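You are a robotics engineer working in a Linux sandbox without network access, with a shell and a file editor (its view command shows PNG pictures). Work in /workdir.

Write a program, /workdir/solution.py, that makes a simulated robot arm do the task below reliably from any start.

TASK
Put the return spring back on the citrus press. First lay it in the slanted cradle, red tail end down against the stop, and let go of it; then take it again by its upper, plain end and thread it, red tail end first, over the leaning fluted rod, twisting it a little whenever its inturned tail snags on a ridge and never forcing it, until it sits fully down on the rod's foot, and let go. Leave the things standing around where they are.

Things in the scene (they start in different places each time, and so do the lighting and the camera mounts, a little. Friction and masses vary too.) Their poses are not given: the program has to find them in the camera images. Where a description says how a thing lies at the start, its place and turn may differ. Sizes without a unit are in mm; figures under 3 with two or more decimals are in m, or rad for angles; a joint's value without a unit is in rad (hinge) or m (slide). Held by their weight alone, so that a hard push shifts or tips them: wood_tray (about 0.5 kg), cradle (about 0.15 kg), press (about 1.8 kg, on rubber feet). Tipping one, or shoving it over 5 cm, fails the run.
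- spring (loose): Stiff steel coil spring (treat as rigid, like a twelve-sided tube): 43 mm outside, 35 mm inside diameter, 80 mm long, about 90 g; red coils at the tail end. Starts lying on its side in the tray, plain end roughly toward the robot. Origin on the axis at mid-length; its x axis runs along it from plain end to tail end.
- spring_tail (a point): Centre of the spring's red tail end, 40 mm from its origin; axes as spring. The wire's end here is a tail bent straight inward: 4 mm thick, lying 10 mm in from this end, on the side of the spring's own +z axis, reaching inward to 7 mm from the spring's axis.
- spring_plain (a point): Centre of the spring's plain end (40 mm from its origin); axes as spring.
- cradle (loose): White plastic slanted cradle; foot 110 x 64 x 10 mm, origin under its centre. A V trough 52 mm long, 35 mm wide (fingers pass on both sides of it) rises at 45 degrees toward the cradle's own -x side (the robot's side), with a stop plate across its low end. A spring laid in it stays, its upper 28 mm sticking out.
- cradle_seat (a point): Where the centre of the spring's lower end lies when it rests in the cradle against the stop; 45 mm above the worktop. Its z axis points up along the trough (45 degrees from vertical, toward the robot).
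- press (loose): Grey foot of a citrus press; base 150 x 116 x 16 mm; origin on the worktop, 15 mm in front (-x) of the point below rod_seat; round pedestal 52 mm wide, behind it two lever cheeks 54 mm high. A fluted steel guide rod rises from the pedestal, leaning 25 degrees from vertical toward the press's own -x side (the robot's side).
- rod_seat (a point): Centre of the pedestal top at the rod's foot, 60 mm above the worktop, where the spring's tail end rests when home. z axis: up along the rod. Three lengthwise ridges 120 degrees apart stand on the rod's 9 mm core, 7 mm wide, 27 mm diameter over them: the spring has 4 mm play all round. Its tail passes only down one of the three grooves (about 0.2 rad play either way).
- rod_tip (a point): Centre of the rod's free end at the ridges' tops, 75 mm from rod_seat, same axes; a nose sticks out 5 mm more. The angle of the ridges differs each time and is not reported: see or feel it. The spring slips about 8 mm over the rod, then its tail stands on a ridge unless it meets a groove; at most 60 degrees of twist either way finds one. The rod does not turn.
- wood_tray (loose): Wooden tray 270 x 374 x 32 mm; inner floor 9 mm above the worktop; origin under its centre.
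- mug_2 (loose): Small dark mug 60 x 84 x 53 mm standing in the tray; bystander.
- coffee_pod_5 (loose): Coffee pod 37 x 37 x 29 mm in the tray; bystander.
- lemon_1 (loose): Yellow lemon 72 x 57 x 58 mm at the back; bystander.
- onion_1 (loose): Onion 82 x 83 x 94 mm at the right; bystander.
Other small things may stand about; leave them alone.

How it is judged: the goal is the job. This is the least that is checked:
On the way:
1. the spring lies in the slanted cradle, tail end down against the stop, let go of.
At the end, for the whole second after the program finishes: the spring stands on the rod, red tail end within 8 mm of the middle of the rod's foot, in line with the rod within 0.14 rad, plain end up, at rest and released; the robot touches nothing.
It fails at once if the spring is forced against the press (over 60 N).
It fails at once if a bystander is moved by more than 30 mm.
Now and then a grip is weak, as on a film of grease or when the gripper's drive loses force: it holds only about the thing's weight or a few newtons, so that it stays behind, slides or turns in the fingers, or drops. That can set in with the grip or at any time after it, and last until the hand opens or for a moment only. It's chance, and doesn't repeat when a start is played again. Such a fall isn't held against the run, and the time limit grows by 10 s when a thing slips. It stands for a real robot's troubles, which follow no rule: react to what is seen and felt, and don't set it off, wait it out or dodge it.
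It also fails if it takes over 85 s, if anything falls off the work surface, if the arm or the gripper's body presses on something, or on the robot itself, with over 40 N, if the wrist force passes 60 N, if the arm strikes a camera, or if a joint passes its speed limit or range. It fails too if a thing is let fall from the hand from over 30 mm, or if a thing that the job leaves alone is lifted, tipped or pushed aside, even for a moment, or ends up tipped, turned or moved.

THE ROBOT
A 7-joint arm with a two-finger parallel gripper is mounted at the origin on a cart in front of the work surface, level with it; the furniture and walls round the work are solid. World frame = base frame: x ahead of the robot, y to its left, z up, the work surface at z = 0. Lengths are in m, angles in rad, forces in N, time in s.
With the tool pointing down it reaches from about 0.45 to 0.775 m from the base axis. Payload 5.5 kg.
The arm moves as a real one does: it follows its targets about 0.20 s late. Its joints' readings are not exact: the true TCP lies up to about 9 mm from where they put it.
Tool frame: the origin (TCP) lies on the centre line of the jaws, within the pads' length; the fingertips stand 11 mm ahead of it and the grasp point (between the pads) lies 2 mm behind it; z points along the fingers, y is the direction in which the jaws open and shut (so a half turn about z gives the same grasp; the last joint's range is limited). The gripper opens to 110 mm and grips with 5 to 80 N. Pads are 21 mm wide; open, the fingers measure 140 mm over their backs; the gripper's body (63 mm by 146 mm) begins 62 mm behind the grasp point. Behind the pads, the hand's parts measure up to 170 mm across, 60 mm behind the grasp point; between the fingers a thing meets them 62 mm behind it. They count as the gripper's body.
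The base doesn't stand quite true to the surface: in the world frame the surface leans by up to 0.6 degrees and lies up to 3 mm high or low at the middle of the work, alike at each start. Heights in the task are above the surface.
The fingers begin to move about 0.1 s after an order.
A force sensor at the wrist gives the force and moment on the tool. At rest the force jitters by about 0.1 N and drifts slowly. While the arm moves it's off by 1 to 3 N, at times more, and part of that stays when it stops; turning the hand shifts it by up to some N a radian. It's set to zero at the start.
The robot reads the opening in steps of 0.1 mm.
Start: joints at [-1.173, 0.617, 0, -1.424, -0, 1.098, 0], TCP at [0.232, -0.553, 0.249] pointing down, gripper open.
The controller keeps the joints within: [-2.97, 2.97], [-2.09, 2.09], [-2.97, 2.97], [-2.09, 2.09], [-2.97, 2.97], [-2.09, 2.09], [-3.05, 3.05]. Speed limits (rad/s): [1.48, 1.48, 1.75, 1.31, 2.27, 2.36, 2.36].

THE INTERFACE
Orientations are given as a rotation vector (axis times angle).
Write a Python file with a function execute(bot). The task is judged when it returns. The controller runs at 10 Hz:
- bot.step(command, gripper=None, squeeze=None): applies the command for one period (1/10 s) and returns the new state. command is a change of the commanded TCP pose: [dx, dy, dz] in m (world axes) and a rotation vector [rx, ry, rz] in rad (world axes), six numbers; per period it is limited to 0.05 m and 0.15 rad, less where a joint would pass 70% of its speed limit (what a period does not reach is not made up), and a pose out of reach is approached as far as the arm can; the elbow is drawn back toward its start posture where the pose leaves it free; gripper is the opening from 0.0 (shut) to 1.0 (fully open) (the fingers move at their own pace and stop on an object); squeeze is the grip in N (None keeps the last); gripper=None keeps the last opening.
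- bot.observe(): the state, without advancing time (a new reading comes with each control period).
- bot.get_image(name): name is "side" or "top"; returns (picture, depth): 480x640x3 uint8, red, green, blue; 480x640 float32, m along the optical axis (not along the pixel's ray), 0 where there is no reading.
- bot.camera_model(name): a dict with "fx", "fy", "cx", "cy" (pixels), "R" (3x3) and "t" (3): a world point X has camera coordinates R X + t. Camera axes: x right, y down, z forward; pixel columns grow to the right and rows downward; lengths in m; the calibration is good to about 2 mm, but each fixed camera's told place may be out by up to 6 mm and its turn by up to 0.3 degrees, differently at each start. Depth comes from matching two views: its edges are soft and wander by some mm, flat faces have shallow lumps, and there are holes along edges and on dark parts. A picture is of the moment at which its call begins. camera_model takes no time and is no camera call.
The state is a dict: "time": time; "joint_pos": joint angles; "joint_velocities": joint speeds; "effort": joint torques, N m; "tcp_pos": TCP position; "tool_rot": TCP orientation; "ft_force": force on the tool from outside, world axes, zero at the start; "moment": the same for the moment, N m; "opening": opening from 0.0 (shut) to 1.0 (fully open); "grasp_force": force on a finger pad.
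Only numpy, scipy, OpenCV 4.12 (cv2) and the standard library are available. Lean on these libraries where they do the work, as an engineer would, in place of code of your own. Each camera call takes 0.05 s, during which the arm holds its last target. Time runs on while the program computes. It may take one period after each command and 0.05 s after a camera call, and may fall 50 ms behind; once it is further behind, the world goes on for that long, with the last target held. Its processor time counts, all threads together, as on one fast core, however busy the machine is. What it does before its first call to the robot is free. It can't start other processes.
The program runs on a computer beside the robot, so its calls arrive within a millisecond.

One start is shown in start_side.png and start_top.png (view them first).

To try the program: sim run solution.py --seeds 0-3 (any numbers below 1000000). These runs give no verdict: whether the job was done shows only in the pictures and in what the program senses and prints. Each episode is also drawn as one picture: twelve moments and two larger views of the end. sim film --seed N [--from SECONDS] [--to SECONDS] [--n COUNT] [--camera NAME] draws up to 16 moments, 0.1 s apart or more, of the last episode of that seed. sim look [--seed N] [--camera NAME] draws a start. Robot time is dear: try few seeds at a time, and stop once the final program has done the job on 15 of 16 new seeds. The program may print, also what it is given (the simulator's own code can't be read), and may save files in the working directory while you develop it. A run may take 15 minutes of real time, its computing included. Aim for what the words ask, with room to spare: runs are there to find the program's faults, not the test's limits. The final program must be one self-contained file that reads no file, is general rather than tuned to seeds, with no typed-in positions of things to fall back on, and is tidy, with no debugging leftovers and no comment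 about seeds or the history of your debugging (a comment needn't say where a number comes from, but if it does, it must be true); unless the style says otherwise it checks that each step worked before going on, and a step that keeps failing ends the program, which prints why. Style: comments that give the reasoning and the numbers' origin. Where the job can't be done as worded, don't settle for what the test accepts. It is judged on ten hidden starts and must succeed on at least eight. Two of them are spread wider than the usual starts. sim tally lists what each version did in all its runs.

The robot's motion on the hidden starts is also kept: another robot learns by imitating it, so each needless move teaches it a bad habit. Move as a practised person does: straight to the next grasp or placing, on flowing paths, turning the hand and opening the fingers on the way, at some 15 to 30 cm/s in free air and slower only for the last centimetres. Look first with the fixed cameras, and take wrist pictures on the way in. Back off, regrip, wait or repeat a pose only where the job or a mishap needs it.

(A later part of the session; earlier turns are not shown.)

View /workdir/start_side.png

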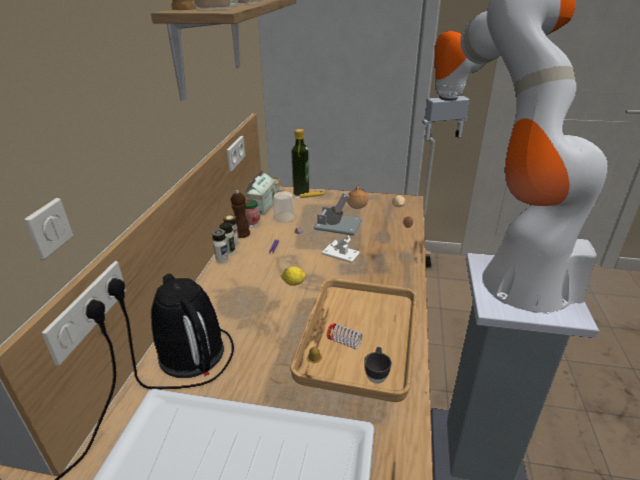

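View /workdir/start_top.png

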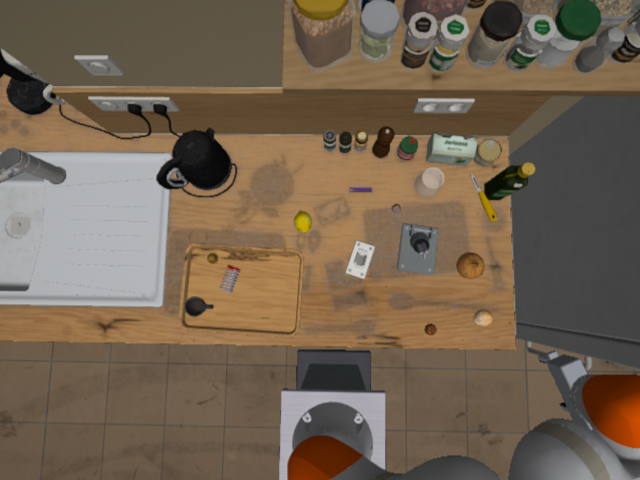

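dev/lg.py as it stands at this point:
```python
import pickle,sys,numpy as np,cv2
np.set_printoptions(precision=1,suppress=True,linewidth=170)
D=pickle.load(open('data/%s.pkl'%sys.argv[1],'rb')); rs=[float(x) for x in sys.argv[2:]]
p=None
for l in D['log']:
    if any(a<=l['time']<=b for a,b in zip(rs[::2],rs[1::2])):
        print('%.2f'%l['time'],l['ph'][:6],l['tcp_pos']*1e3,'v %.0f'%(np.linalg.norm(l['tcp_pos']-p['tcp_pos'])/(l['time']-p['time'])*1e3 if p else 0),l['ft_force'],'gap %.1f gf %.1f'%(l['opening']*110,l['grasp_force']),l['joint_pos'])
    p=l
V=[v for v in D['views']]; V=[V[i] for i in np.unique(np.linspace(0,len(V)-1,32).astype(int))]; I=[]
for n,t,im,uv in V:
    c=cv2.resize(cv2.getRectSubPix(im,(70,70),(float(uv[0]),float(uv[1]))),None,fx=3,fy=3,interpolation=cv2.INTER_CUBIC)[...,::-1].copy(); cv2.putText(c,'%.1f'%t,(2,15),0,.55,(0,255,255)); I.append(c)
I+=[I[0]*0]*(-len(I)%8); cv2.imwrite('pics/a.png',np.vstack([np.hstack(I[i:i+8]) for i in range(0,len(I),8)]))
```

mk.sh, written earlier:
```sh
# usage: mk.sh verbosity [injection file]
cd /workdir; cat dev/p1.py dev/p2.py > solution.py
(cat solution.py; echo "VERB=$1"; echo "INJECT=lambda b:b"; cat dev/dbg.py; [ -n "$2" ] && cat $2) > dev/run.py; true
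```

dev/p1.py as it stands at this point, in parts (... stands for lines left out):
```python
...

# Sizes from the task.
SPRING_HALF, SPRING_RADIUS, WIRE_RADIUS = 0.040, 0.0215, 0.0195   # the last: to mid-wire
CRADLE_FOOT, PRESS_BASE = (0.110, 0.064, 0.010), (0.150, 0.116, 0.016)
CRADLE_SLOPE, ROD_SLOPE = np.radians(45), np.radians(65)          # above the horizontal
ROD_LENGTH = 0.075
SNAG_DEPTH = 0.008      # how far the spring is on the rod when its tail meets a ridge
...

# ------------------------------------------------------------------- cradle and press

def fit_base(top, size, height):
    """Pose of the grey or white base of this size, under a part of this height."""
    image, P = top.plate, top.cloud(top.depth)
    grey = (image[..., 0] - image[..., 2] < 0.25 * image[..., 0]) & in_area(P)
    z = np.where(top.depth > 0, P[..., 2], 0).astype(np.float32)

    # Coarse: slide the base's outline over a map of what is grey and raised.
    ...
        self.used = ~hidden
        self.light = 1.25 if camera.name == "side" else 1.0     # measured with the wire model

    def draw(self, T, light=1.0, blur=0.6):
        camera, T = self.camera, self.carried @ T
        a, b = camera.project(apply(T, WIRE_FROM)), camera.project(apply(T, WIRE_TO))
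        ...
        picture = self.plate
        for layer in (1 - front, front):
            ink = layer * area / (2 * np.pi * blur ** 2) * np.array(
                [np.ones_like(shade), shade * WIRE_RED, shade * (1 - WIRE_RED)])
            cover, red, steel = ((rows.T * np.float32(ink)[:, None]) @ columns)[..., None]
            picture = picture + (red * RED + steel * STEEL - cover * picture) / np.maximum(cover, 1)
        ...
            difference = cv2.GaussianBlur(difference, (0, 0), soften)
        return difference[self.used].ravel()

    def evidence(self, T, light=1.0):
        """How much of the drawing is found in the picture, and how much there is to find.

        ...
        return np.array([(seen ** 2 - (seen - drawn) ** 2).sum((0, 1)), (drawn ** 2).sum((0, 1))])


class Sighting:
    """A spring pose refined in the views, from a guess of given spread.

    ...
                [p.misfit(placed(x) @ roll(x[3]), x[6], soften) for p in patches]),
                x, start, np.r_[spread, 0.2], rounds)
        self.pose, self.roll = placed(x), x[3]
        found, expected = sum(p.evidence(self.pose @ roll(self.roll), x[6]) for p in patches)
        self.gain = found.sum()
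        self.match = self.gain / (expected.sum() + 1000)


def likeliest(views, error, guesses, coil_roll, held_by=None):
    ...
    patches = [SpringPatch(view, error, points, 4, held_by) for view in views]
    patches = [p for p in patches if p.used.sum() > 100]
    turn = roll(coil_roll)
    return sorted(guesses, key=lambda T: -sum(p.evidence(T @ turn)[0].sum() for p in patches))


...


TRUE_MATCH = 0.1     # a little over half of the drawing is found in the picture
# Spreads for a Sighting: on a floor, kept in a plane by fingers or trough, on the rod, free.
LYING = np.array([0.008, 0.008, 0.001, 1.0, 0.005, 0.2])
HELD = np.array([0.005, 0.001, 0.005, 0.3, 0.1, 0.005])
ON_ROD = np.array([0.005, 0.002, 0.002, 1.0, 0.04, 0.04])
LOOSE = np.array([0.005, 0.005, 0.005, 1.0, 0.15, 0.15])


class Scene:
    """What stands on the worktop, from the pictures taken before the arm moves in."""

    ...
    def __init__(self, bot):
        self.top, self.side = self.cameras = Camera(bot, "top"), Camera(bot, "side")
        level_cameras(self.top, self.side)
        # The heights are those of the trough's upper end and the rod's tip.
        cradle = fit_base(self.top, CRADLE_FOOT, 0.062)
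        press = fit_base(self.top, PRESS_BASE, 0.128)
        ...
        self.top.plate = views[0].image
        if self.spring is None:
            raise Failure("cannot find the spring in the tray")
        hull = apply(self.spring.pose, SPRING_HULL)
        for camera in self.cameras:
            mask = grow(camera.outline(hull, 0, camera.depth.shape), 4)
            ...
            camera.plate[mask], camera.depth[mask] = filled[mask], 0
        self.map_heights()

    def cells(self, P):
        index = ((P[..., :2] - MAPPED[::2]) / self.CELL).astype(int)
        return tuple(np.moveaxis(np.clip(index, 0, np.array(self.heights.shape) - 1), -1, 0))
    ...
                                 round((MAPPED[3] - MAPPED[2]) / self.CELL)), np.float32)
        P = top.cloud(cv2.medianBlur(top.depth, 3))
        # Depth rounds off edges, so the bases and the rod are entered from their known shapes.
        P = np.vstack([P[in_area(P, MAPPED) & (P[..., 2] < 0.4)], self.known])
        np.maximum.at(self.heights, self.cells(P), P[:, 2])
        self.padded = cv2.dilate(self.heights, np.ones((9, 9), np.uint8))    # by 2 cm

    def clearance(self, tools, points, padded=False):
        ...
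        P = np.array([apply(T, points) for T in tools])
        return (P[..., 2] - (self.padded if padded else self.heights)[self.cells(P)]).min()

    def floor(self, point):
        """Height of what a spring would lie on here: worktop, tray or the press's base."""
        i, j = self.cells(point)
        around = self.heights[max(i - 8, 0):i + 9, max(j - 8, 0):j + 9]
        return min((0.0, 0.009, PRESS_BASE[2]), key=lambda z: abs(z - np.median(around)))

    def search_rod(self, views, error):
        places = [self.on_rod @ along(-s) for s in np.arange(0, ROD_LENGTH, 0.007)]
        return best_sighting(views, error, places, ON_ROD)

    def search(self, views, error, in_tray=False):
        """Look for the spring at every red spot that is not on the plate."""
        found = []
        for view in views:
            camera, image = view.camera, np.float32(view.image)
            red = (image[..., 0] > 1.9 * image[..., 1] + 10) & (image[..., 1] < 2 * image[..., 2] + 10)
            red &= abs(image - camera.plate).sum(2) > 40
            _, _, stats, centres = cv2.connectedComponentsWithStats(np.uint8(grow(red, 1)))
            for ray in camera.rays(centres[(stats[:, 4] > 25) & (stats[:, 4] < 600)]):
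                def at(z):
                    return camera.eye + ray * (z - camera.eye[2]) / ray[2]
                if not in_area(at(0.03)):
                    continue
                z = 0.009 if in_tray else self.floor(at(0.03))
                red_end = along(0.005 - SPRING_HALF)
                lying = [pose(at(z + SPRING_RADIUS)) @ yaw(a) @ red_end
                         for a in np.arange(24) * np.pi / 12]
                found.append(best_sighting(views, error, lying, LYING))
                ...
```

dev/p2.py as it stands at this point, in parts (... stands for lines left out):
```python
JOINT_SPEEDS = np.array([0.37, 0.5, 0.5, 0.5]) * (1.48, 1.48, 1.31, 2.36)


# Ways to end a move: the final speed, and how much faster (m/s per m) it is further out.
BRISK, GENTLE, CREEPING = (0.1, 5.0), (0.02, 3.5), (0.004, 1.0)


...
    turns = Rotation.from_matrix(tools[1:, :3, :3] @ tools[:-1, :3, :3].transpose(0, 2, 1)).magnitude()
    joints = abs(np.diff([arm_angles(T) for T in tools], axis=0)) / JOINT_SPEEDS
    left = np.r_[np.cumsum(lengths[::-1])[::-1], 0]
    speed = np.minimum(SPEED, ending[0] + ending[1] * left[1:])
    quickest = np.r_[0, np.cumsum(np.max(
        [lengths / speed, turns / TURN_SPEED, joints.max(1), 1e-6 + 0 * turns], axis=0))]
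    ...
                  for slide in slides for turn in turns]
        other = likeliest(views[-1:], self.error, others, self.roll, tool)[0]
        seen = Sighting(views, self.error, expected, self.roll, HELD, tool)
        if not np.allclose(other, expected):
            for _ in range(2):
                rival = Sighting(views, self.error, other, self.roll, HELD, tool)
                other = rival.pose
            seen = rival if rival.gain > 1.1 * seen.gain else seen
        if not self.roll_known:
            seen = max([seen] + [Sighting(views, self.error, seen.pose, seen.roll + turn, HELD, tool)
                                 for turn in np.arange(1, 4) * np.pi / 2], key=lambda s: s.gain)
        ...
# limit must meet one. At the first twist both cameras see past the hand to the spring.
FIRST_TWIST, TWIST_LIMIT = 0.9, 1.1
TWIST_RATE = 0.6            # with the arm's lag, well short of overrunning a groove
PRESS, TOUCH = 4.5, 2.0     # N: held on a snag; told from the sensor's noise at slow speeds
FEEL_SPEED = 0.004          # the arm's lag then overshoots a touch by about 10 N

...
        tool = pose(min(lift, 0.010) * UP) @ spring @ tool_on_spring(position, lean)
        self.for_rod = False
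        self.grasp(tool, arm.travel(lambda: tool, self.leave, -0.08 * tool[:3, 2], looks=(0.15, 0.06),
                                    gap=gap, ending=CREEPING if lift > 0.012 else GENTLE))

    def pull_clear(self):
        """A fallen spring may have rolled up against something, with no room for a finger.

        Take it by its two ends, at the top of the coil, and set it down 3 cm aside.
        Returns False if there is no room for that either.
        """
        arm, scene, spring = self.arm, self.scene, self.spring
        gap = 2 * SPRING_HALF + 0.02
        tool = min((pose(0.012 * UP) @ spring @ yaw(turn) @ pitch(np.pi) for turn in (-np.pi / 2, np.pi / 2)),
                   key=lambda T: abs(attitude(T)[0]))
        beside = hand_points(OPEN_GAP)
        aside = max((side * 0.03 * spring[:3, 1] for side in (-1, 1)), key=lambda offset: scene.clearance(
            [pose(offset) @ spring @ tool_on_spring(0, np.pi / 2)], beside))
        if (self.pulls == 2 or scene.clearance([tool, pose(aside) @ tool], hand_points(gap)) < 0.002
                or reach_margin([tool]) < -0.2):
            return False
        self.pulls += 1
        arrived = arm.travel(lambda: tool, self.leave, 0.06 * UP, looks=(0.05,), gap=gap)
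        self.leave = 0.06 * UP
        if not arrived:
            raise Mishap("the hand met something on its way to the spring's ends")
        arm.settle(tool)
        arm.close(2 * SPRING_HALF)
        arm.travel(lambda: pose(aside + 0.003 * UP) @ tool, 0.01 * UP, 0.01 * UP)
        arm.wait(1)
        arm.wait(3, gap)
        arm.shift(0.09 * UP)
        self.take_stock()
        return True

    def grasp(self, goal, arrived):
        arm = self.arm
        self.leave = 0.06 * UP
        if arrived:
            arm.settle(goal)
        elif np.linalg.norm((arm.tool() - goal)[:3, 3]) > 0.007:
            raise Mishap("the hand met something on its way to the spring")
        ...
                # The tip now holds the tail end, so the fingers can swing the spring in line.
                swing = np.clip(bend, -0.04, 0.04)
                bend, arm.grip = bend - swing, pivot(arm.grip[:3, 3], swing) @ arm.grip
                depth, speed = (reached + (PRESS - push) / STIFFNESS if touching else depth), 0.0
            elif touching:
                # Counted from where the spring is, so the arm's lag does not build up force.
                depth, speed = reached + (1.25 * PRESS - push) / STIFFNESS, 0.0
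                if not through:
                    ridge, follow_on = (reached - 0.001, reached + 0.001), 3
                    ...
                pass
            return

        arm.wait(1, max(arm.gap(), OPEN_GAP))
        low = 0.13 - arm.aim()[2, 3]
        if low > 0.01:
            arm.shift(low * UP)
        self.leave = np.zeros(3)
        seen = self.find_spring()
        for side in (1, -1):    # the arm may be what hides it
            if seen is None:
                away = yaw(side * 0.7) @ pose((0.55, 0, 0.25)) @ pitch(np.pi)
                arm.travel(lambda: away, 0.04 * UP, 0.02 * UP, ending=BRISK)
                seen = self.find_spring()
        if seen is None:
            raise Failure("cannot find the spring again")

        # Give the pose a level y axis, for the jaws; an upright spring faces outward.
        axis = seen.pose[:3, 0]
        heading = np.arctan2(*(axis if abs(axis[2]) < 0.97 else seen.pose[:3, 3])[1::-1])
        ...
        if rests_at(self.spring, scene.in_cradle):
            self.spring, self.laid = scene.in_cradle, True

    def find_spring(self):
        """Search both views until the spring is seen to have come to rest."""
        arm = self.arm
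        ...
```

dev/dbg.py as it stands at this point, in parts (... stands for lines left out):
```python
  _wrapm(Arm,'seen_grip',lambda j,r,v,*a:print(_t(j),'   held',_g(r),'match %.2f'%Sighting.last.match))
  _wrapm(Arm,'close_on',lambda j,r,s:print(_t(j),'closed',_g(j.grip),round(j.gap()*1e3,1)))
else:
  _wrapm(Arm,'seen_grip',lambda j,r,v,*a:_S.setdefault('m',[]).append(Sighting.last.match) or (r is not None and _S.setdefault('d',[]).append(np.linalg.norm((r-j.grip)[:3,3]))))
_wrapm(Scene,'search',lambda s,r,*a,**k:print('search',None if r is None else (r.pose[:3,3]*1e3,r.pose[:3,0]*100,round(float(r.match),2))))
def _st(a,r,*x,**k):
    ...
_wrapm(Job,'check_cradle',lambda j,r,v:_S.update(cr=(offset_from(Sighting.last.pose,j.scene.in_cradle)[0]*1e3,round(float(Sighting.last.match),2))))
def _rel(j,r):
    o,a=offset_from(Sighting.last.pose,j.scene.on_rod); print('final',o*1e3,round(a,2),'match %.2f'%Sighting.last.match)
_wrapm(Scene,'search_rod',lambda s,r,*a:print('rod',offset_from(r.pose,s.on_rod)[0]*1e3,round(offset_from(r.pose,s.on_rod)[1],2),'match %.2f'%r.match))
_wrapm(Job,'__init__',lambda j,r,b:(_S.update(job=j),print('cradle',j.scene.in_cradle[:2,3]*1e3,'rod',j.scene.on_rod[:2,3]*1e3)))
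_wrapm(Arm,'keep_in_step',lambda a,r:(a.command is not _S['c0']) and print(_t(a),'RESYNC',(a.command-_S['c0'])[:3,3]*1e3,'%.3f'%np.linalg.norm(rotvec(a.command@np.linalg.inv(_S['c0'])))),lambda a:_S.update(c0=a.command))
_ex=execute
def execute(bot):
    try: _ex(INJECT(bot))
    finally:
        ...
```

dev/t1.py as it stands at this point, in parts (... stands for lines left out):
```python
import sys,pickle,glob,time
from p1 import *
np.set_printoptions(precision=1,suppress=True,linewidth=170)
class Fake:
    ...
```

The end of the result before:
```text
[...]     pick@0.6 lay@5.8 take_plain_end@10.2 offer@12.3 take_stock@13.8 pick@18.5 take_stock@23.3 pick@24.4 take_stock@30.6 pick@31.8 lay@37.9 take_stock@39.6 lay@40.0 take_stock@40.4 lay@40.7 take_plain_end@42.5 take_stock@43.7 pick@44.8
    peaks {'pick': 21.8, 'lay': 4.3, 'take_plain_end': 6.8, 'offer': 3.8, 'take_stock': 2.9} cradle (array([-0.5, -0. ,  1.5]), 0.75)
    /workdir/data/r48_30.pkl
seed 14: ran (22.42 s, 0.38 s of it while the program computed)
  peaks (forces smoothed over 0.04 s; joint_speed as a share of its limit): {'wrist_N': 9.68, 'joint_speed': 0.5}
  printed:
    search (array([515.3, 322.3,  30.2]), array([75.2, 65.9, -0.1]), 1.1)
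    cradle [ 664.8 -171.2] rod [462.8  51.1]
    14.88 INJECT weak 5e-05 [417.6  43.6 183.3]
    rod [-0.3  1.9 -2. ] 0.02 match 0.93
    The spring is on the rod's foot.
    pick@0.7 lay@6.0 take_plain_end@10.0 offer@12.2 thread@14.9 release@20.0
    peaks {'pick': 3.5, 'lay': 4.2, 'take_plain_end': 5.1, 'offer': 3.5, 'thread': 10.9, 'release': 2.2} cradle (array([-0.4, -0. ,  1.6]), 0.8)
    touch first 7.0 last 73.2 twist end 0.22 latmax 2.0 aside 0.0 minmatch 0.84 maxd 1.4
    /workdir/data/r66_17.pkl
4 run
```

```bash
cd /workdir; python3 dev/lg.py r45_8 30 34 | tail -12 | cut -c1-90; cp pics/a.png pics/b.png; python3 dev/lg.py r50_15 11.5 14.3| cut -c1-90;  cp pics/a.png pics/c.png; python3 dev/lg.py r48_30 48.5 50| cut -c1-90; python3 - <<'E'
import cv2,numpy as np
cv2.imwrite('/workdir/pics/d.png',np.vstack([cv2.imread('/workdir/pics/%s.png'%n) for n in 'cb']))
E
ls -t pics | head -8
```

View /workdir/pics/d.png

View /workdir/pics/a.png

```text
32.52 pick [472.3 205.4 180.2] v 289 [ 1.1 -0.6 -1.9] gap 68.0 gf 0.0 [ 0.5  0.5 -0.1 -1.8
32.62 pick [478.2 179.5 168.7] v 290 [-0.5  1.5  1.6] gap 68.0 gf 0.0 [ 0.4  0.5 -0.1 -1.8
32.72 pick [482.7 153.3 157.2] v 290 [-0.8  1.7 -0.5] gap 68.0 gf 0.0 [ 0.4  0.5 -0.1 -1.8
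32.82 pick [485.8 127.  145.5] v 290 [ 0.9 -0.8  1.5] gap 68.0 gf 0.0 [ 0.3  0.6 -0.1 -1.9
32.97 pick [487.6  91.4 129.8] v 259 [-1.7  0.5  0.6] gap 68.0 gf 0.0 [ 0.3  0.6 -0.1 -1.9
33.12 pick [487.6  63.7 116.7] v 204 [0.1 0.8 1.6] gap 68.0 gf 0.0 [ 0.2  0.6 -0.1 -1.9  0
33.22 pick [488.   47.8 106.2] v 191 [-0.1 -1.4  2.6] gap 68.0 gf 0.0 [ 0.2  0.6 -0.1 -1.9
33.37 pick [489.2  31.9  84.9] v 177 [-2.9 -1.3  0.2] gap 68.0 gf 0.0 [ 0.2  0.6 -0.1 -1.9
33.52 pick [490.8  27.2  66.4] v 128 [-0.4 -0.1 -0.8] gap 68.0 gf 0.0 [ 0.1  0.7 -0.1 -1.9
33.62 pick [491.9  26.3  56. ] v 104 [-0.4 -0.1 -1. ] gap 68.0 gf 0.0 [ 0.1  0.7 -0.1 -1.9
33.72 pick [492.8  26.1  46.5] v 95 [-0.3  0.9 -0.2] gap 68.0 gf 0.0 [ 0.1  0.7 -0.1 -1.9 
33.82 pick [493.5  26.   38.9] v 77 [ 0.6 -0.8  0.3] gap 68.0 gf 0.0 [ 0.1  0.8 -0.1 -1.9 
11.56 pick [539.3 123.5  48.4] v 20 [ 0.  -0.1  0. ] gap 68.0 gf 0.0 [ 0.3  0.8 -0.  -1.8 
11.66 pick [539.7 123.5  46.6] v 18 [ 0.3 -0.1 -0.1] gap 68.0 gf 0.0 [ 0.3  0.8 -0.  -1.8 
11.76 pick [540.  123.5  45. ] v 16 [0.8 0.2 0.4] gap 68.0 gf 0.0 [ 0.3  0.8 -0.  -1.8 -0.
11.86 pick [540.3 123.5  43.5] v 15 [-0.1  0.3  0.5] gap 68.0 gf 0.0 [ 0.3  0.8 -0.  -1.8 
11.96 pick [540.6 123.5  42.2] v 13 [0.1 0.  0.4] gap 68.0 gf 0.0 [ 0.3  0.8 -0.  -1.8 -0.
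12.06 pick [540.9 123.5  41. ] v 12 [-0.   0.2  0.5] gap 68.0 gf 0.0 [ 0.3  0.8 -0.  -1.8 
12.16 pick [541.1 123.6  40. ] v 11 [0.1 0.4 0.8] gap 68.0 gf 0.0 [ 0.3  0.8 -0.  -1.8 -0.
12.26 pick [541.3 123.6  39. ] v 10 [ 0.1 -0.1  0.9] gap 68.0 gf 0.3 [ 0.3  0.8 -0.  -1.8 
12.36 pick [541.5 123.5  38.2] v 9 [ 0.  -2.8  3.1] gap 68.0 gf 1.2 [ 0.3  0.8 -0.  -1.8 -
12.46 pick [541.7 123.4  37.4] v 8 [-0.  -2.3  3.2] gap 68.0 gf 1.3 [ 0.3  0.8 -0.  -1.8 -
12.56 pick [541.9 123.4  36.6] v 8 [-0.2 -2.5  2.4] gap 68.0 gf 1.2 [ 0.3  0.8 -0.  -1.8 -
12.66 pick [542.  123.4  36. ] v 7 [-0.2 -2.2  2.1] gap 68.0 gf 1.2 [ 0.3  0.8 -0.  -1.8 -
12.76 pick [542.1 123.4  35.5] v 5 [-0.1 -2.3  2. ] gap 68.0 gf 1.2 [ 0.3  0.8 -0.  -1.8 -
12.86 pick [542.2 123.4  35. ] v 5 [-0.1 -2.2  2.2] gap 68.0 gf 1.2 [ 0.3  0.8 -0.  -1.8 -
12.96 pick [542.3 123.4  34.6] v 4 [-0.  -2.3  2.3] gap 68.0 gf 1.2 [ 0.3  0.8 -0.  -1.8 -
13.06 pick [542.4 123.4  34.2] v 4 [-0.2 -2.2  2.4] gap 68.0 gf 1.2 [ 0.3  0.8 -0.  -1.8 -
13.16 pick [542.5 123.4  33.8] v 4 [-0.2 -2.2  2.4] gap 68.0 gf 1.2 [ 0.3  0.8 -0.  -1.8 -
13.26 pick [542.6 123.4  33.4] v 4 [-0.2 -2.3  2.6] gap 68.0 gf 1.2 [ 0.3  0.8 -0.  -1.8 -
13.36 pick [542.6 123.4  33. ] v 4 [-0.1 -2.1  2.5] gap 68.0 gf 1.2 [ 0.3  0.8 -0.  -1.8 -
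13.46 pick [542.7 123.4  32.6] v 4 [-0.1 -2.2  2.4] gap 68.0 gf 1.3 [ 0.3  0.8 -0.  -1.8 -
13.56 pick [542.8 123.4  32.3] v 4 [-0.3 -2.6  3. ] gap 68.0 gf 1.3 [ 0.3  0.8 -0.  -1.8 -
13.66 pick [542.9 123.4  32. ] v 3 [-0.1 -2.7  2.7] gap 68.0 gf 1.3 [ 0.3  0.8 -0.  -1.8 -
13.76 pick [542.9 123.4  31.7] v 2 [-0.2 -2.5  2.8] gap 68.0 gf 1.3 [ 0.3  0.8 -0.  -1.8 -
13.86 pick [542.9 123.4  31.6] v 1 [-0.2 -2.5  2.7] gap 68.0 gf 1.3 [ 0.3  0.8 -0.  -1.8 -
13.96 pick [543.  123.4  31.5] v 1 [-0.1 -2.5  2.6] gap 68.0 gf 1.3 [ 0.3  0.8 -0.  -1.8 -
14.06 pick [543.  123.5  31.5] v 1 [-0.1 -2.2  3.1] gap 53.6 gf 19.9 [ 0.3  0.8 -0.  -1.8 
14.16 pick [543.  123.5  31.5] v 0 [-0.2 -1.4  3.1] gap 53.6 gf 19.9 [ 0.3  0.8 -0.  -1.8 
14.26 take_s [543.  123.5  31.5] v 0 [-0.2 -1.5  3.2] gap 53.6 gf 19.9 [ 0.3  0.8 -0.  -1.
48.56 pick [ 472.2 -325.7  104.2] v 15 [ 0.8  0.6 -0.2] gap 68.0 gf 0.0 [-0.4  0.8 -0.3 -1
48.71 pick [ 472.2 -325.7  102.2] v 14 [1.3 0.4 0.1] gap 68.0 gf 0.0 [-0.4  0.8 -0.3 -1.6 
48.86 pick [ 472.1 -325.7  100.5] v 11 [-0.6  1.3  1.9] gap 68.0 gf 0.9 [-0.4  0.8 -0.3 -1
48.96 pick [ 472.  -326.2   99.1] v 14 [-0.7  2.1  3.9] gap 68.0 gf 1.8 [-0.4  0.8 -0.3 -1
49.06 pick [ 471.9 -326.8   97.5] v 18 [-1.2  1.6  5. ] gap 68.0 gf 2.6 [-0.4  0.8 -0.4 -1
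49.16 pick [ 471.8 -327.4   95.6] v 19 [-1.6  1.   5.8] gap 68.0 gf 2.7 [-0.4  0.8 -0.4 -1
49.26 pick [ 471.7 -327.8   93.7] v 20 [-0.3  1.8  3.1] gap 68.0 gf 1.2 [-0.3  0.8 -0.4 -1
49.36 pick [ 471.6 -328.1   91.6] v 21 [1.8 1.6 0.3] gap 68.0 gf 0.3 [-0.3  0.8 -0.4 -1.6 
49.46 pick [ 471.6 -328.4   89.4] v 22 [2.3 0.5 0. ] gap 68.0 gf 0.0 [-0.3  0.8 -0.4 -1.6 
49.56 pick [ 471.6 -328.6   87. ] v 25 [1.8 0.3 1.1] gap 68.0 gf 0.7 [-0.3  0.8 -0.4 -1.6 
49.66 pick [ 471.7 -329.    83.9] v 31 [-0.4 -4.4 21.3] gap 68.0 gf 8.9 [-0.3  0.9 -0.4 -1
d.png
a.png
c.png
b.png
film_43_14.png
film_43_13.png
film_43_12.png
film_43_11.png
```

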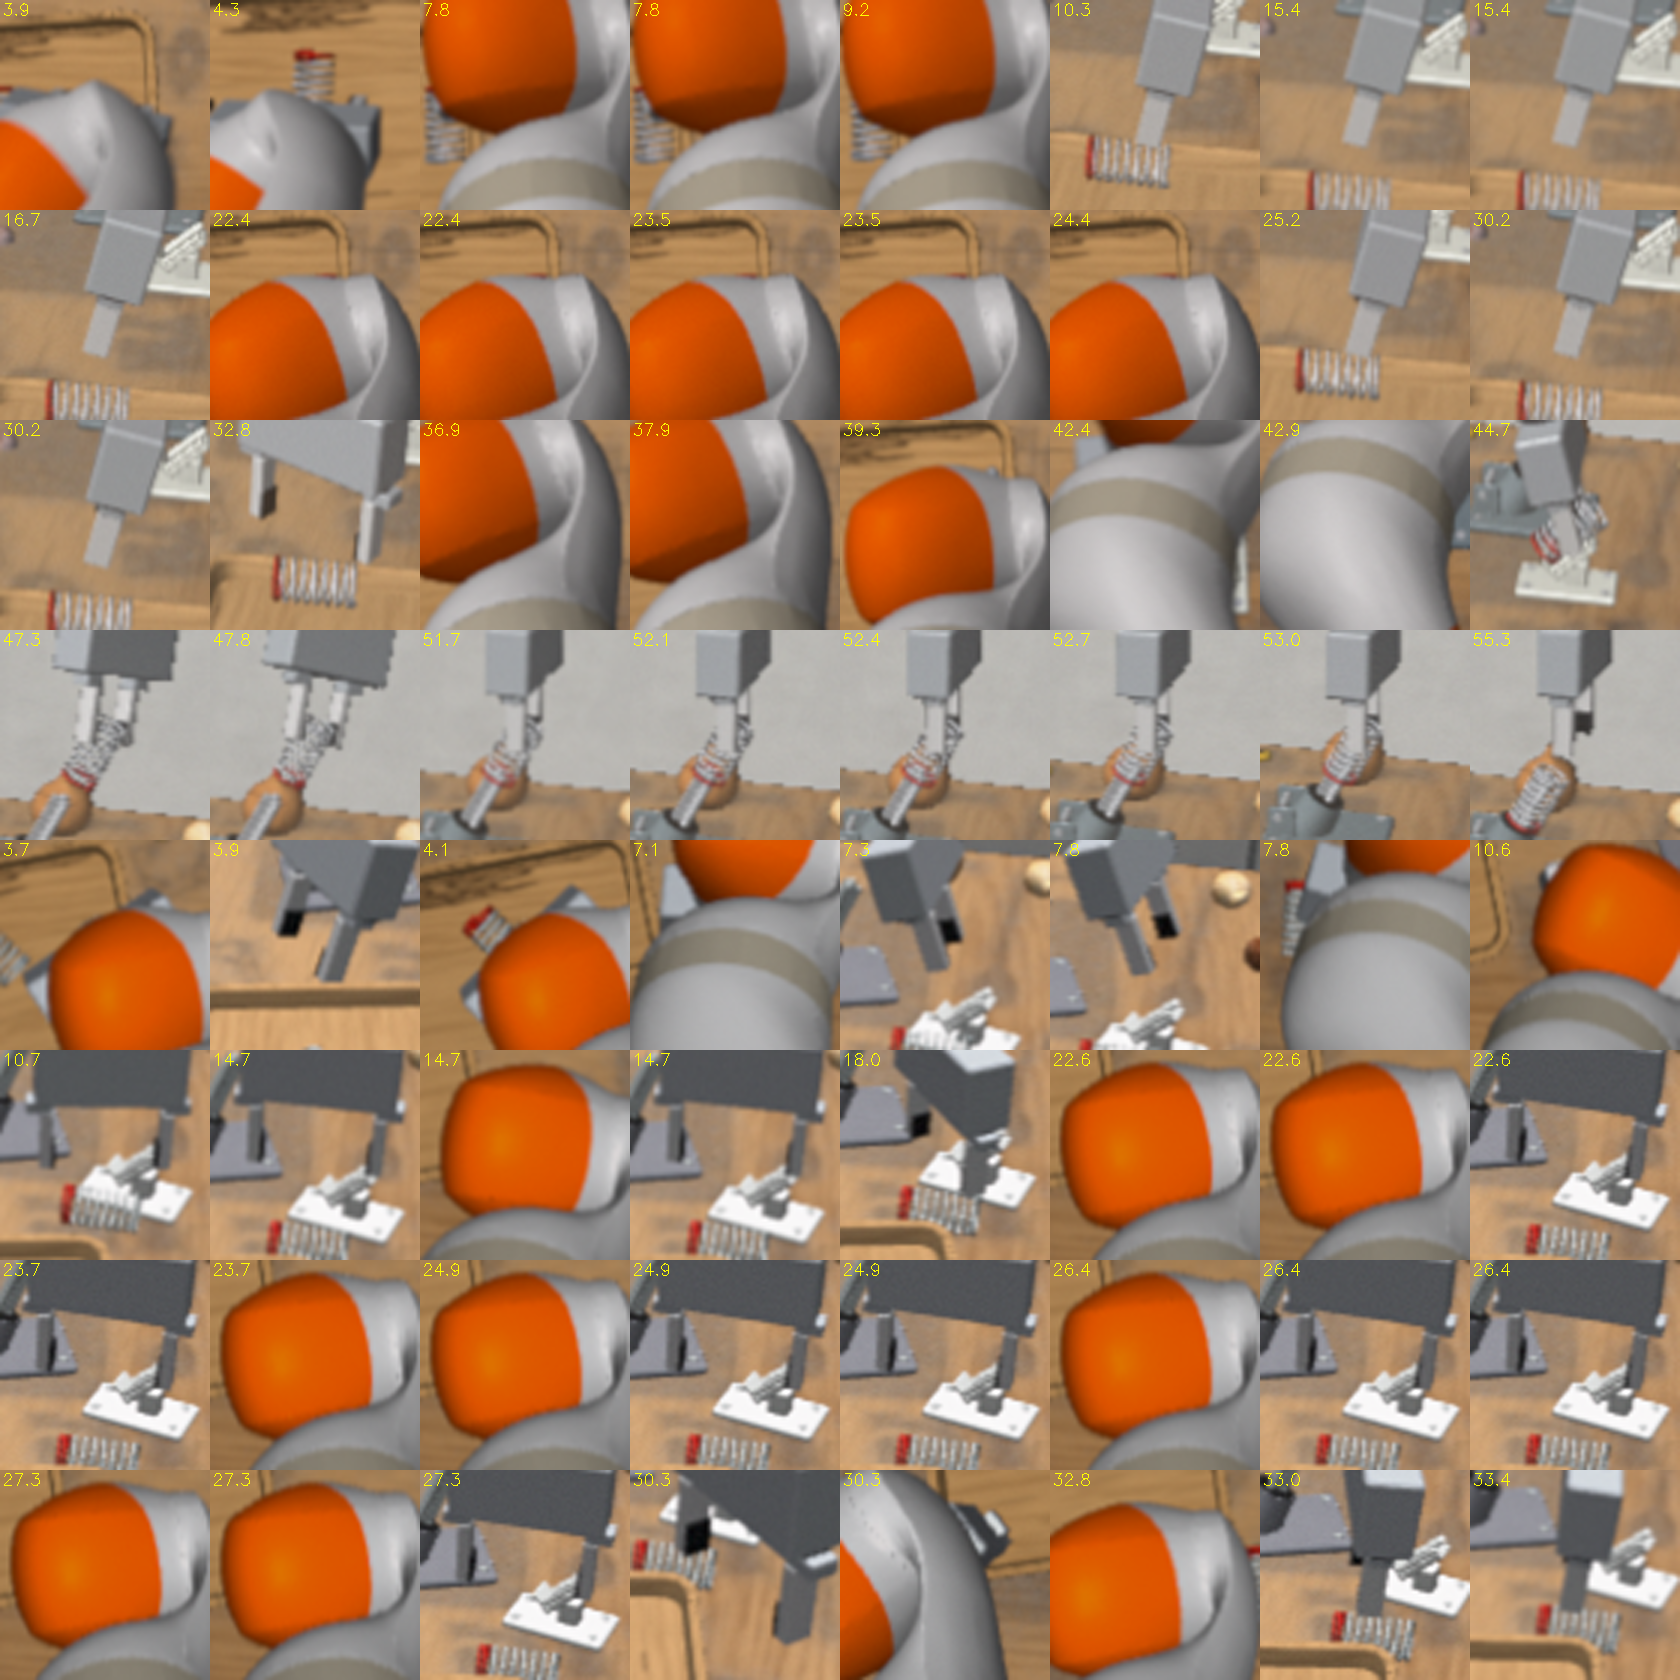

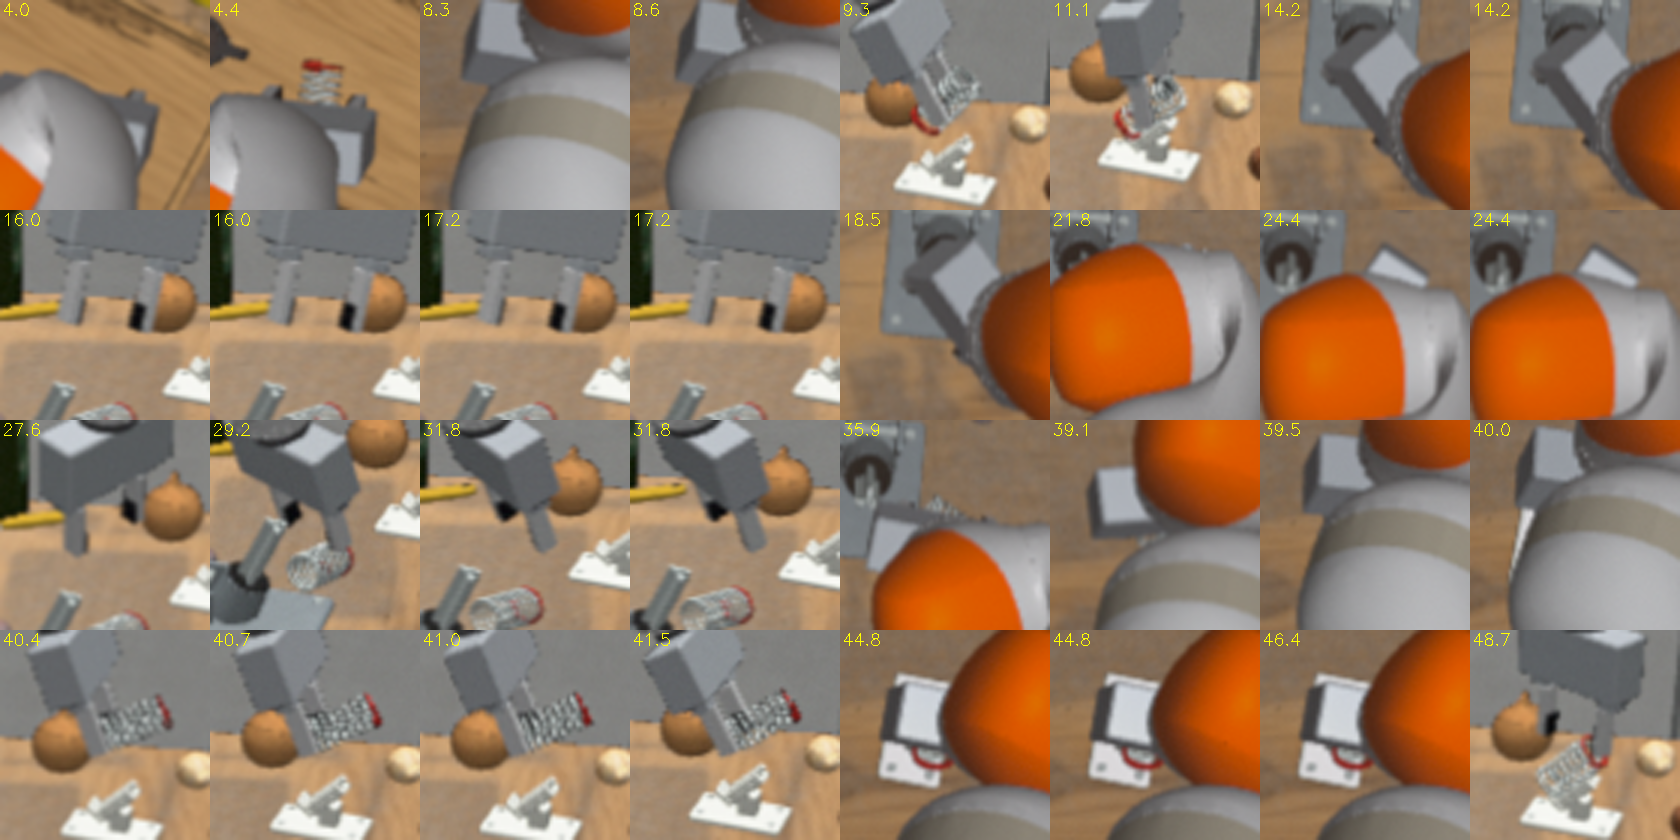

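```bash
cd /workdir; python3 - <<'E'
s=open('dev/p1.py').read()
def rep(a,b):
    global s
    assert a in s,a
    s=s.replace(a,b)
# red check
rep("def draw(self, T, light=1.0, blur=0.6):","def draw(self, T, light=1.0, paint=WIRE_RED, blur=0.6):")
rep("shade * WIRE_RED, shade * (1 - WIRE_RED)])","shade * paint, shade * (1 - paint)])")
a=s.index("    def evidence(");b=s.index("class Sighting")
s=s[:a]+'''    def evidence(self, T, light=1.0, rival=None):
        """How much better the drawing suits the picture than the plate (or a rival drawing)
        does, and how much better it would if it were exact; as sums of squares."""
        rival = self.plate if rival is None else rival
        drawn, seen = (cv2.GaussianBlur((p - rival) * self.used[..., None], (0, 0), 1)
                       for p in (self.draw(T, light), self.image))
        return np.array([(seen ** 2 - (seen - drawn) ** 2).sum(), (drawn ** 2).sum()])


'''+s[b:]
rep('''        found, expected = sum(p.evidence(self.pose @ roll(self.roll), x[6]) for p in patches)
        self.gain = found.sum()
        self.match = self.gain / (expected.sum() + 1000)
''','''        T, light = self.pose @ roll(self.roll), x[6]
        self.gain, exact = sum(p.evidence(T, light) for p in patches)
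        # The coils alone would also suit a spring the wrong way round: look for the red.
        red, exact_red = sum(p.evidence(T, light, p.draw(T, light, 0)) for p in patches)
        self.match = min(self.gain / (exact + 1000), red / (exact_red + 1000) + 0.5)
''')
rep("p.evidence(T @ turn)[0].sum()","p.evidence(T @ turn)[0]")
rep('''HELD = np.array([0.005, 0.001, 0.005, 0.3, 0.1, 0.005])''','''HELD = np.array([0.003, 0.001, 0.003, 0.3, 0.025, 0.005])
SLIPPED = np.array([0.006, 0.001, 0.006, 0.3, 0.15, 0.005])''')
rep("# Spreads for a Sighting: on a floor, kept in a plane by fingers or trough, on the rod, free.","# Spreads for a Sighting: on a floor, as gripped or cradled, moved between the pads, on the\n# rod, and free.")
# fit_base takes pictures
rep('''def fit_base(top, size, height):
    """Pose of the grey or white base of this size, under a part of this height."""
    image, P = top.plate, top.cloud(top.depth)
''','''def fit_base(view, size, height):
    """Pose of the grey or white base of this size, under a part of this height."""
    top, image = view.camera, np.float32(view.image)
    P = top.cloud(view.depth)
''')
rep("z = np.where(top.depth > 0, P","z = np.where(view.depth > 0, P")
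a=s.index("        # The heights are those");b=s.index("        hull = apply(self.spring.pose")
s=s[:a]+'''        view = View(self.top, self.top.plate, self.top.depth, bot.observe())
        self.cradle, self.press = fit_base(view, *CRADLE), fit_base(view, *PRESS)
        if self.cradle is None or self.press is None:
            raise Failure("cannot find the " + ("cradle" if self.cradle is None else "press"))

        # No picture is without the spring yet; a wide median stands in for one.
        self.top.plate = np.float32(cv2.medianBlur(np.uint8(view.image), 41))
        self.spring = best_of([best_sighting([view], np.zeros(3), lying_guesses(spot, TRAY_FLOOR), LYING)
                               for spot in red_spots(view)])
        self.top.plate = view.image
        if self.spring is None:
            raise Failure("cannot find the spring in the tray")
'''+s[b:]
rep('''    def cells(self''','''    @property
    def in_cradle(self):
        return self.cradle @ pose(CRADLE_SEAT) @ pitch(CRADLE_SLOPE) @ along(-SPRING_HALF)

    @property
    def on_rod(self):
        return self.press @ pose(ROD_SEAT) @ pitch(ROD_SLOPE) @ along(-SPRING_HALF)

    def cells(self''')
rep("CRADLE_FOOT, PRESS_BASE = (0.110, 0.064, 0.010), (0.150, 0.116, 0.016)","CRADLE_FOOT, PRESS_BASE = (0.110, 0.064, 0.010), (0.150, 0.116, 0.016)\nTRAY_FLOOR = 0.009")
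rep('''def fit_base(view''','''# Each base, and the height of the trough's upper end or the rod's tip over the worktop.
CRADLE, PRESS = (CRADLE_FOOT, 0.062), (PRESS_BASE, 0.128)


def fit_base(view''')
rep('''        P = np.vstack([P[in_area(P, MAPPED) & (P[..., 2] < 0.4)], self.known])
        np.maximum.at(self.heights, self.cells(P), P[:, 2])
''','''        slab = np.mgrid[-0.5:0.5:40j, -0.5:0.5:40j, 1:2].reshape(3, -1).T
        P = np.vstack([P[in_area(P, MAPPED) & (P[..., 2] < 0.4)],
                       apply(self.cradle, slab * CRADLE_FOOT), apply(self.press, slab * PRESS_BASE),
                       *(apply(self.on_rod, SPRING_HULL * (s, 0.65, 0.65)) for s in (0.3, 0.6, 1))])
        np.maximum.at(self.heights, self.cells(P), P[:, 2])
        # Other things' edges are soft by some mm, so what is tall is widened by a cell.
        tall = cv2.dilate(self.heights * (self.heights > 0.02), np.ones((3, 3), np.uint8))
        self.heights = np.maximum(self.heights, tall)
''')
rep("np.ones((9, 9), np.uint8))    # by 2 cm","np.ones((7, 7), np.uint8))    # to 2 cm")
a=s.index("    def floor(self");
s=s[:a]+'''    def search_rod(self, views, error):
        places = [self.on_rod @ along(-s) for s in np.arange(0, ROD_LENGTH, 0.007)]
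        return best_sighting(views, error, places, ON_ROD)

    def search(self, views, error):
        """Look for a fallen spring at every new red spot in the top view.

        It may lie, stand on end, or be propped up. The side view tells its height.
        """
        found = []
        for spot in red_spots(views[0]):
            outward = yaw(np.arctan2(*spot(0)[1::-1]))
            lying = [T for floor in (0.003, 0.013) for T in lying_guesses(spot, floor)]
            upright = [pose(spot(z)) @ outward @ pitch(slope) @ FROM_RED
                       for z, slope in ((0.010, np.pi / 2), (0.080, -np.pi / 2))]
            propped = [pose(spot(z)) @ yaw(a) @ pitch(slope) @ FROM_RED
                       for z, slope in ((0.027, 0.4), (0.052, -0.4)) for a in np.arange(16) * np.pi / 8]
            found += [best_sighting(views, error, guesses, LOOSE) for guesses in (lying, upright, propped)]
        return best_of(found)
'''
rep('''class Scene:''','''FROM_RED = along(0.005 - SPRING_HALF)     # from the middle of the red coils to the origin


def best_of(sightings):
    return max((s for s in sightings if s.match > TRUE_MATCH), key=lambda s: s.gain, default=None)


def red_spots(view):
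    """For each red spot that is not on the plate, its place as a function of its height."""
    camera, image = view.camera, np.float32(view.image)
    red, green, blue = np.moveaxis(image, -1, 0)
    mask = (red > 1.7 * green + 10) & (green < 2 * blue + 10)   # the arm's orange has no blue
    mask &= abs(image - camera.plate).sum(2) > 40
    mask &= (view.depth == 0) | (camera.cloud(view.depth)[..., 2] < 0.15)
    _, _, stats, centres = cv2.connectedComponentsWithStats(np.uint8(grow(mask, 1)))
    area = stats[:, cv2.CC_STAT_AREA]
    spots = [lambda z, ray=ray: camera.eye + ray * (z - camera.eye[2]) / ray[2]
             for ray in camera.rays(centres[(area > 25) & (area < 600)])]
    return [spot for spot in spots if in_area(spot(0.03))]


def lying_guesses(spot, floor):
    return [pose(spot(floor + SPRING_RADIUS)) @ yaw(a) @ FROM_RED for a in np.arange(24) * np.pi / 12]


class Scene:''')
open('dev/p1.py','w').write(s)

s=open('dev/p2.py').read()
rep('''# Ways to end a move: the final speed, and how much faster (m/s per m) it is further out.
BRISK, GENTLE, CREEPING = (0.1, 5.0), (0.02, 3.5), (0.004, 1.0)''','''# Ways to end a move: the final speed, and the distance for which it is kept.
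BRISK, GENTLE, CREEPING = (0.12, 0.0), (0.02, 0.0), (0.010, 0.025)''')
rep("ending[0] + ending[1] * left[1:]","ending[0] + 3.5 * np.maximum(left[1:] - ending[1], 0)")
rep('''        if not np.allclose(other, expected):
            for _ in range(2):
                rival = Sighting(views, self.error, other, self.roll, HELD, tool)
                other = rival.pose
            seen = rival if rival.gain > 1.1 * seen.gain else seen
''','''        rival = Sighting(views, self.error, other, self.roll, SLIPPED, tool)
        if rival.gain > 1.15 * seen.gain:
            seen = Sighting(views, self.error, rival.pose, rival.roll, SLIPPED, tool)
''')
rep("ending=CREEPING if lift > 0.012 else GENTLE))","ending=CREEPING if lift > 0.008 or gap < OPEN_GAP else GENTLE))")
rep("pose(0.012 * UP) @ spring @ yaw(turn)","pose(0.020 * UP) @ spring @ yaw(turn)")
rep("hand_points(gap)) < 0.002","hand_points(gap)) < 0")
rep('''        aside = max((side * 0.03 * spring[:3, 1] for side in (-1, 1)), key=lambda offset: scene.clearance(
            [pose(offset) @ spring @ tool_on_spring(0, np.pi / 2)], beside))
''','''        needed = np.vstack([apply(tool_on_spring(0, np.pi / 2), hand_points(0.056)), SPRING_HULL + 0.008 * UP])
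        aside = max((distance * spring[:3, 1] for distance in np.arange(-0.05, 0.051, 0.005)),
                    key=lambda offset: sum(min(scene.clearance([pose(offset * share) @ spring], needed), 0)
                                           for share in (0.85, 1, 1.15)) - 0.02 * np.linalg.norm(offset))
''')
rep("        beside = hand_points(OPEN_GAP)\n","")
rep("set it down 3 cm aside.","set it down where there is.")
rep("        arm.shift(0.09 * UP)\n","        self.spring = pose(aside) @ spring\n")
rep("looks=(0.05,), gap=gap)","looks=(0.05,), gap=gap,\n                             ending=CREEPING)")
rep("CREEPING)\n        self.leave = 0.06 * UP\n        if not arrived:\n            raise Mishap(\"the hand met something on its way to the spring's ends\")","CREEPING)\n        self.leave = 0.06 * UP\n        if not arrived:\n            raise Mishap(\"the hand met something on its way to the spring's ends\")")
a=s.index("        arm.wait(1, max(arm.gap()");b=s.index("        # Give the pose a level")
s=s[:a]+'''        arm.wait(1, max(arm.gap(), OPEN_GAP))
        low = max(0.11, self.spring[2, 3] + 0.07) - arm.aim()[2, 3]
        if low > 0.01:
            arm.shift(low * UP)
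        self.leave = np.zeros(3)
        seen = self.look_nearby() or self.look_from_aside(1) or self.look_from_aside(-1)
        if seen is None:
            raise Failure("cannot find the spring again")

'''+s[b:]
a=s.index("    def find_spring");b=s.index("def execute")
s=s[:a]+'''    def look_nearby(self):
        """The spring if it has stayed where it was taken, or is in the cradle or on the rod.

        These places are known well enough for the side view to tell the rest.
        """
        arm, scene = self.arm, self.scene
        arm.wait(4)
        views = arm.look()
        found = [best_sighting(views, arm.error, [scene.in_cradle], HELD), scene.search_rod(views, arm.error)]
        if abs(self.spring[2, 0]) < 0.05:
            guesses = [self.spring @ pose((0, y, 0)) for y in (-0.01, 0, 0.01)]
            found.append(best_sighting(views, arm.error, guesses, LYING))
        return best_of([seen for seen in found if seen.match > 0.45 and self.at_rest(seen)])

    def look_from_aside(self, side):
        """Swing the arm out of the top camera's way, to the nearer (1) or other (-1) side."""
        arm, scene = self.arm, self.scene
        spots = red_spots(arm.view(scene.side))
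        bearing = polar(spots[0](0.03) if spots else arm.aim()[:3, 3])[1]
        side *= 1 if polar(arm.aim()[:3, 3])[1] > bearing + 0.1 else -1
        lookout = yaw(np.clip(bearing + side * 0.7, -1.15, 1.0)) @ pose((0.55, 0, 0.22)) @ pitch(np.pi)
        arm.travel(lambda: lookout, 0.03 * UP, 0.01 * UP, ending=BRISK)
        arm.wait(2)
        for _ in range(4):
            views = [arm.view(camera) for camera in scene.cameras]
            seen = scene.search(views, arm.error)
            if seen is None:
                return None
            if self.at_rest(seen):
                # The fall may have knocked the light cradle.
                cradle = fit_base(views[0], *CRADLE)
                if cradle is not None and 0.003 < np.linalg.norm((cradle - scene.cradle)[:3, 3]) < 0.05:
                    scene.cradle = cradle
                    scene.map_heights()
                return seen
        return None

    def at_rest(self, seen):
        arm = self.arm
        arm.wait(2)
        again = Sighting([arm.view(camera) for camera in self.scene.cameras],
                         arm.error, seen.pose, seen.roll, HELD)
        return again.gain > 0.75 * seen.gain


'''+s[b:]
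s=s.replace("PRESS, TOUCH = 4.5","PUSH, TOUCH = 4.5").replace("(PRESS - push)","(PUSH - push)").replace("1.25 * PRESS","1.25 * PUSH")
open('dev/p2.py','w').write(s)
s=open('dev/dbg.py').read()
rep("_wrapm(Scene,'search_rod',lambda s,r,*a:print(","_wrapm(Job,'look_nearby',lambda j,r:print('nearby',r and (r.pose[:3,3]*1e3,round(float(r.match),2))))\n_wrapm(Scene,'search_rod',lambda s,r,*a:r.match>-.3 and print(")
rep("_S.setdefault('m',[]).append(Sighting.last.match)","_S.setdefault('m',[]).append(Sighting.last.match)")
open('dev/dbg.py','w').write(s)
E
sed -i 's/from p1 import/from p1 import/' dev/t1.py; OMP_NUM_THREADS=1 python3 dev/t1.py | awk 'NR<9 || /cradle|rod|above/' | cut -c1-150 2>&1 | head -8
sh dev/mk.sh 0 dev/i.py;  sim run dev/run.py --seeds 11-13 | grep -v drawn
```

```text
0 0.39 [566.8 257.9  30.2] 1.13 -0.19 [ 642.3 -131.5   73.3] [ 503.5 -242.    96.3]
1 0.35 [558.6 265.1  30.1] 0.94 0.08 [ 555.2 -120.8   73.3] [ 603.1 -364.1   96.3]
2 0.36 [602.5 259.3  30.2] 1.01 0.08 [ 521.7 -262.3   73.3] [ 522.2 -103.7   96.3]
3 0.4 [472.6 147.2  30.3] 0.94 -0.15 [618.4 -53.4  73.3] [ 500.2 -181.7   96.3]
4 0.37 [445.9 198.4  30.5] 1.06 0.06 [480.6 -70.9  73.3] [ 583.1 -213.1   96.3]
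5 0.39 [504.2 250.7  30.4] 1.27 0.02 [579.7 -28.3  73.3] [ 633.1 -229.    96.3]
6 0.38 [601.6 266.5  30.3] 1.12 0.08 [ 482.3 -168.    73.3] [ 652.  -149.7   96.3]
7 0.46 [448.  324.5  30.6] 0.97 0.3 [ 489.3 -152.9   73.3] [514.  -12.   96.3]
seed 11: ran (38.96 s, 1.81 s of it while the program computed)
  peaks (forces smoothed over 0.04 s; joint_speed as a share of its limit): {'wrist_N': 10.63, 'joint_speed': 0.59}
  printed:
    cradle [ 502.8 -151.2] rod [ 551.9 -300.7]
     6.22 INJECT drop 0 [548.2 240.4  68.4]
    6.8 s: the spring has left the fingers
    nearby None
    search (array([548.2, 131.4,  31.6]), array([99.9,  3.5,  1.4]), 0.91)
    nearby (array([547.1, 163.6,  32.6]), 0.78)
    pull_clear True
    rod [ 0.3 -0.  -2.2] 0.02 match 0.67
    The spring is on the rod's foot.
    pick@0.6 lay@5.7 take_stock@6.8 pick@10.4 take_stock@18.3 pick@19.9 lay@23.2 take_plain_end@26.2 offer@28.2 thread@30.7 release@36.4
    peaks {'pick': 4.5, 'lay': 4.4, 'take_stock': 6.5, 'take_plain_end': 4.6, 'offer': 3.8, 'thread': 11.5, 'release': 2.6} cradle (array([ 0.5, -0.1,  1.3]), 0.47)
    touch first 8.6 last 74.8 twist end 0.10 latmax 1.7 aside 0.0 minmatch 0.34 maxd 1.6
    /workdir/data/r50_15.pkl
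seed 12: ran (32.54 s, 1.29 s of it while the program computed)
  peaks (forces smoothed over 0.04 s; joint_speed as a share of its limit): {'wrist_N': 7.23, 'joint_speed': 0.51}
  printed:
    cradle [453.5 -83. ] rod [ 602.9 -177. ]
     6.82 INJECT drop 0 [546.2  34.5 107.9]
    7.4 s: the spring is not seen in the fingers
    7.6 s: the spring has left the fingers
    nearby None
    search (array([482.9, -24. ,  21.4]), array([100. ,  -1.4,   0.1]), 1.01)
    rod [-0.9  2.  -0.2] 0.04 match 0.92
    The spring is on the rod's foot.
    pick@0.6 lay@5.6 take_stock@7.4 take_stock@7.6 pick@10.8 lay@16.8 take_plain_end@19.5 offer@21.4 thread@24.3 release@30.1
    peaks {'pick': 3.7, 'lay': 4.1, 'take_stock': 3.2, 'take_plain_end': 3.6, 'offer': 3.3, 'thread': 7.9, 'release': 2.8} cradle (array([-0.5, -0.1,  1. ]), 0.89)
    touch first 7.3 last 72.4 twist end -0.26 latmax 2.3 aside 0.0 minmatch -0.91 maxd 1.9
    /workdir/data/r45_8.pkl
seed 13: stopped at 20.17 s: the arm or the gripper's body pressed on something with over 40 N (gripper body/arm wrist3 on guide_rod_c0) (20.17 s, 0.93 s of it while the program computed)
  peaks (forces smoothed over 0.04 s; joint_speed as a share of its limit): {'wrist_N': 43.89, 'joint_speed': 0.55}
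  printed:
    cradle [ 485.7 -305.3] rod [637.5 -64.3]
    8.5 s: the spring slid 2 mm and turned 0.14 rad
    13.22 INJECT drop 0 [ 500.3 -239.4  164.4]
    13.9 s: the spring has left the fingers
    nearby None
    search (array([ 602.4, -102.8,   39.7]), array([ -9.6, -99.5,   0.1]), 0.78)
    pull_clear False
    pick@0.6 lay@5.8 take_plain_end@10.2 offer@12.4 take_stock@13.9 pick@17.5
    peaks {'pick': 37.1, 'lay': 3.7, 'take_plain_end': 6.3, 'offer': 3.8, 'take_stock': 2.7} cradle (array([-0.9, -0.1,  0.6]), 0.73)
    /workdir/data/r48_30.pkl
3 run
Traceback (most recent call last):
  File "/workdir/dev/t1.py", line 31, in <module>
    e,ts=run(fit_hand(V,e,sp)); sp=.003; T=pose(e)@V[0].tool; tag=s['tag']; msg=''
         ~~~^^^^^^^^^^^^^^^^^^
  File "/workdir/dev/t1.py", line 12, in run
    while 1: t=time.process_time(); next(g); ts.append(time.process_time()-t)
                                    ~~~~^^^
TypeError: 'numpy.ndarray' object is not an iterator
```

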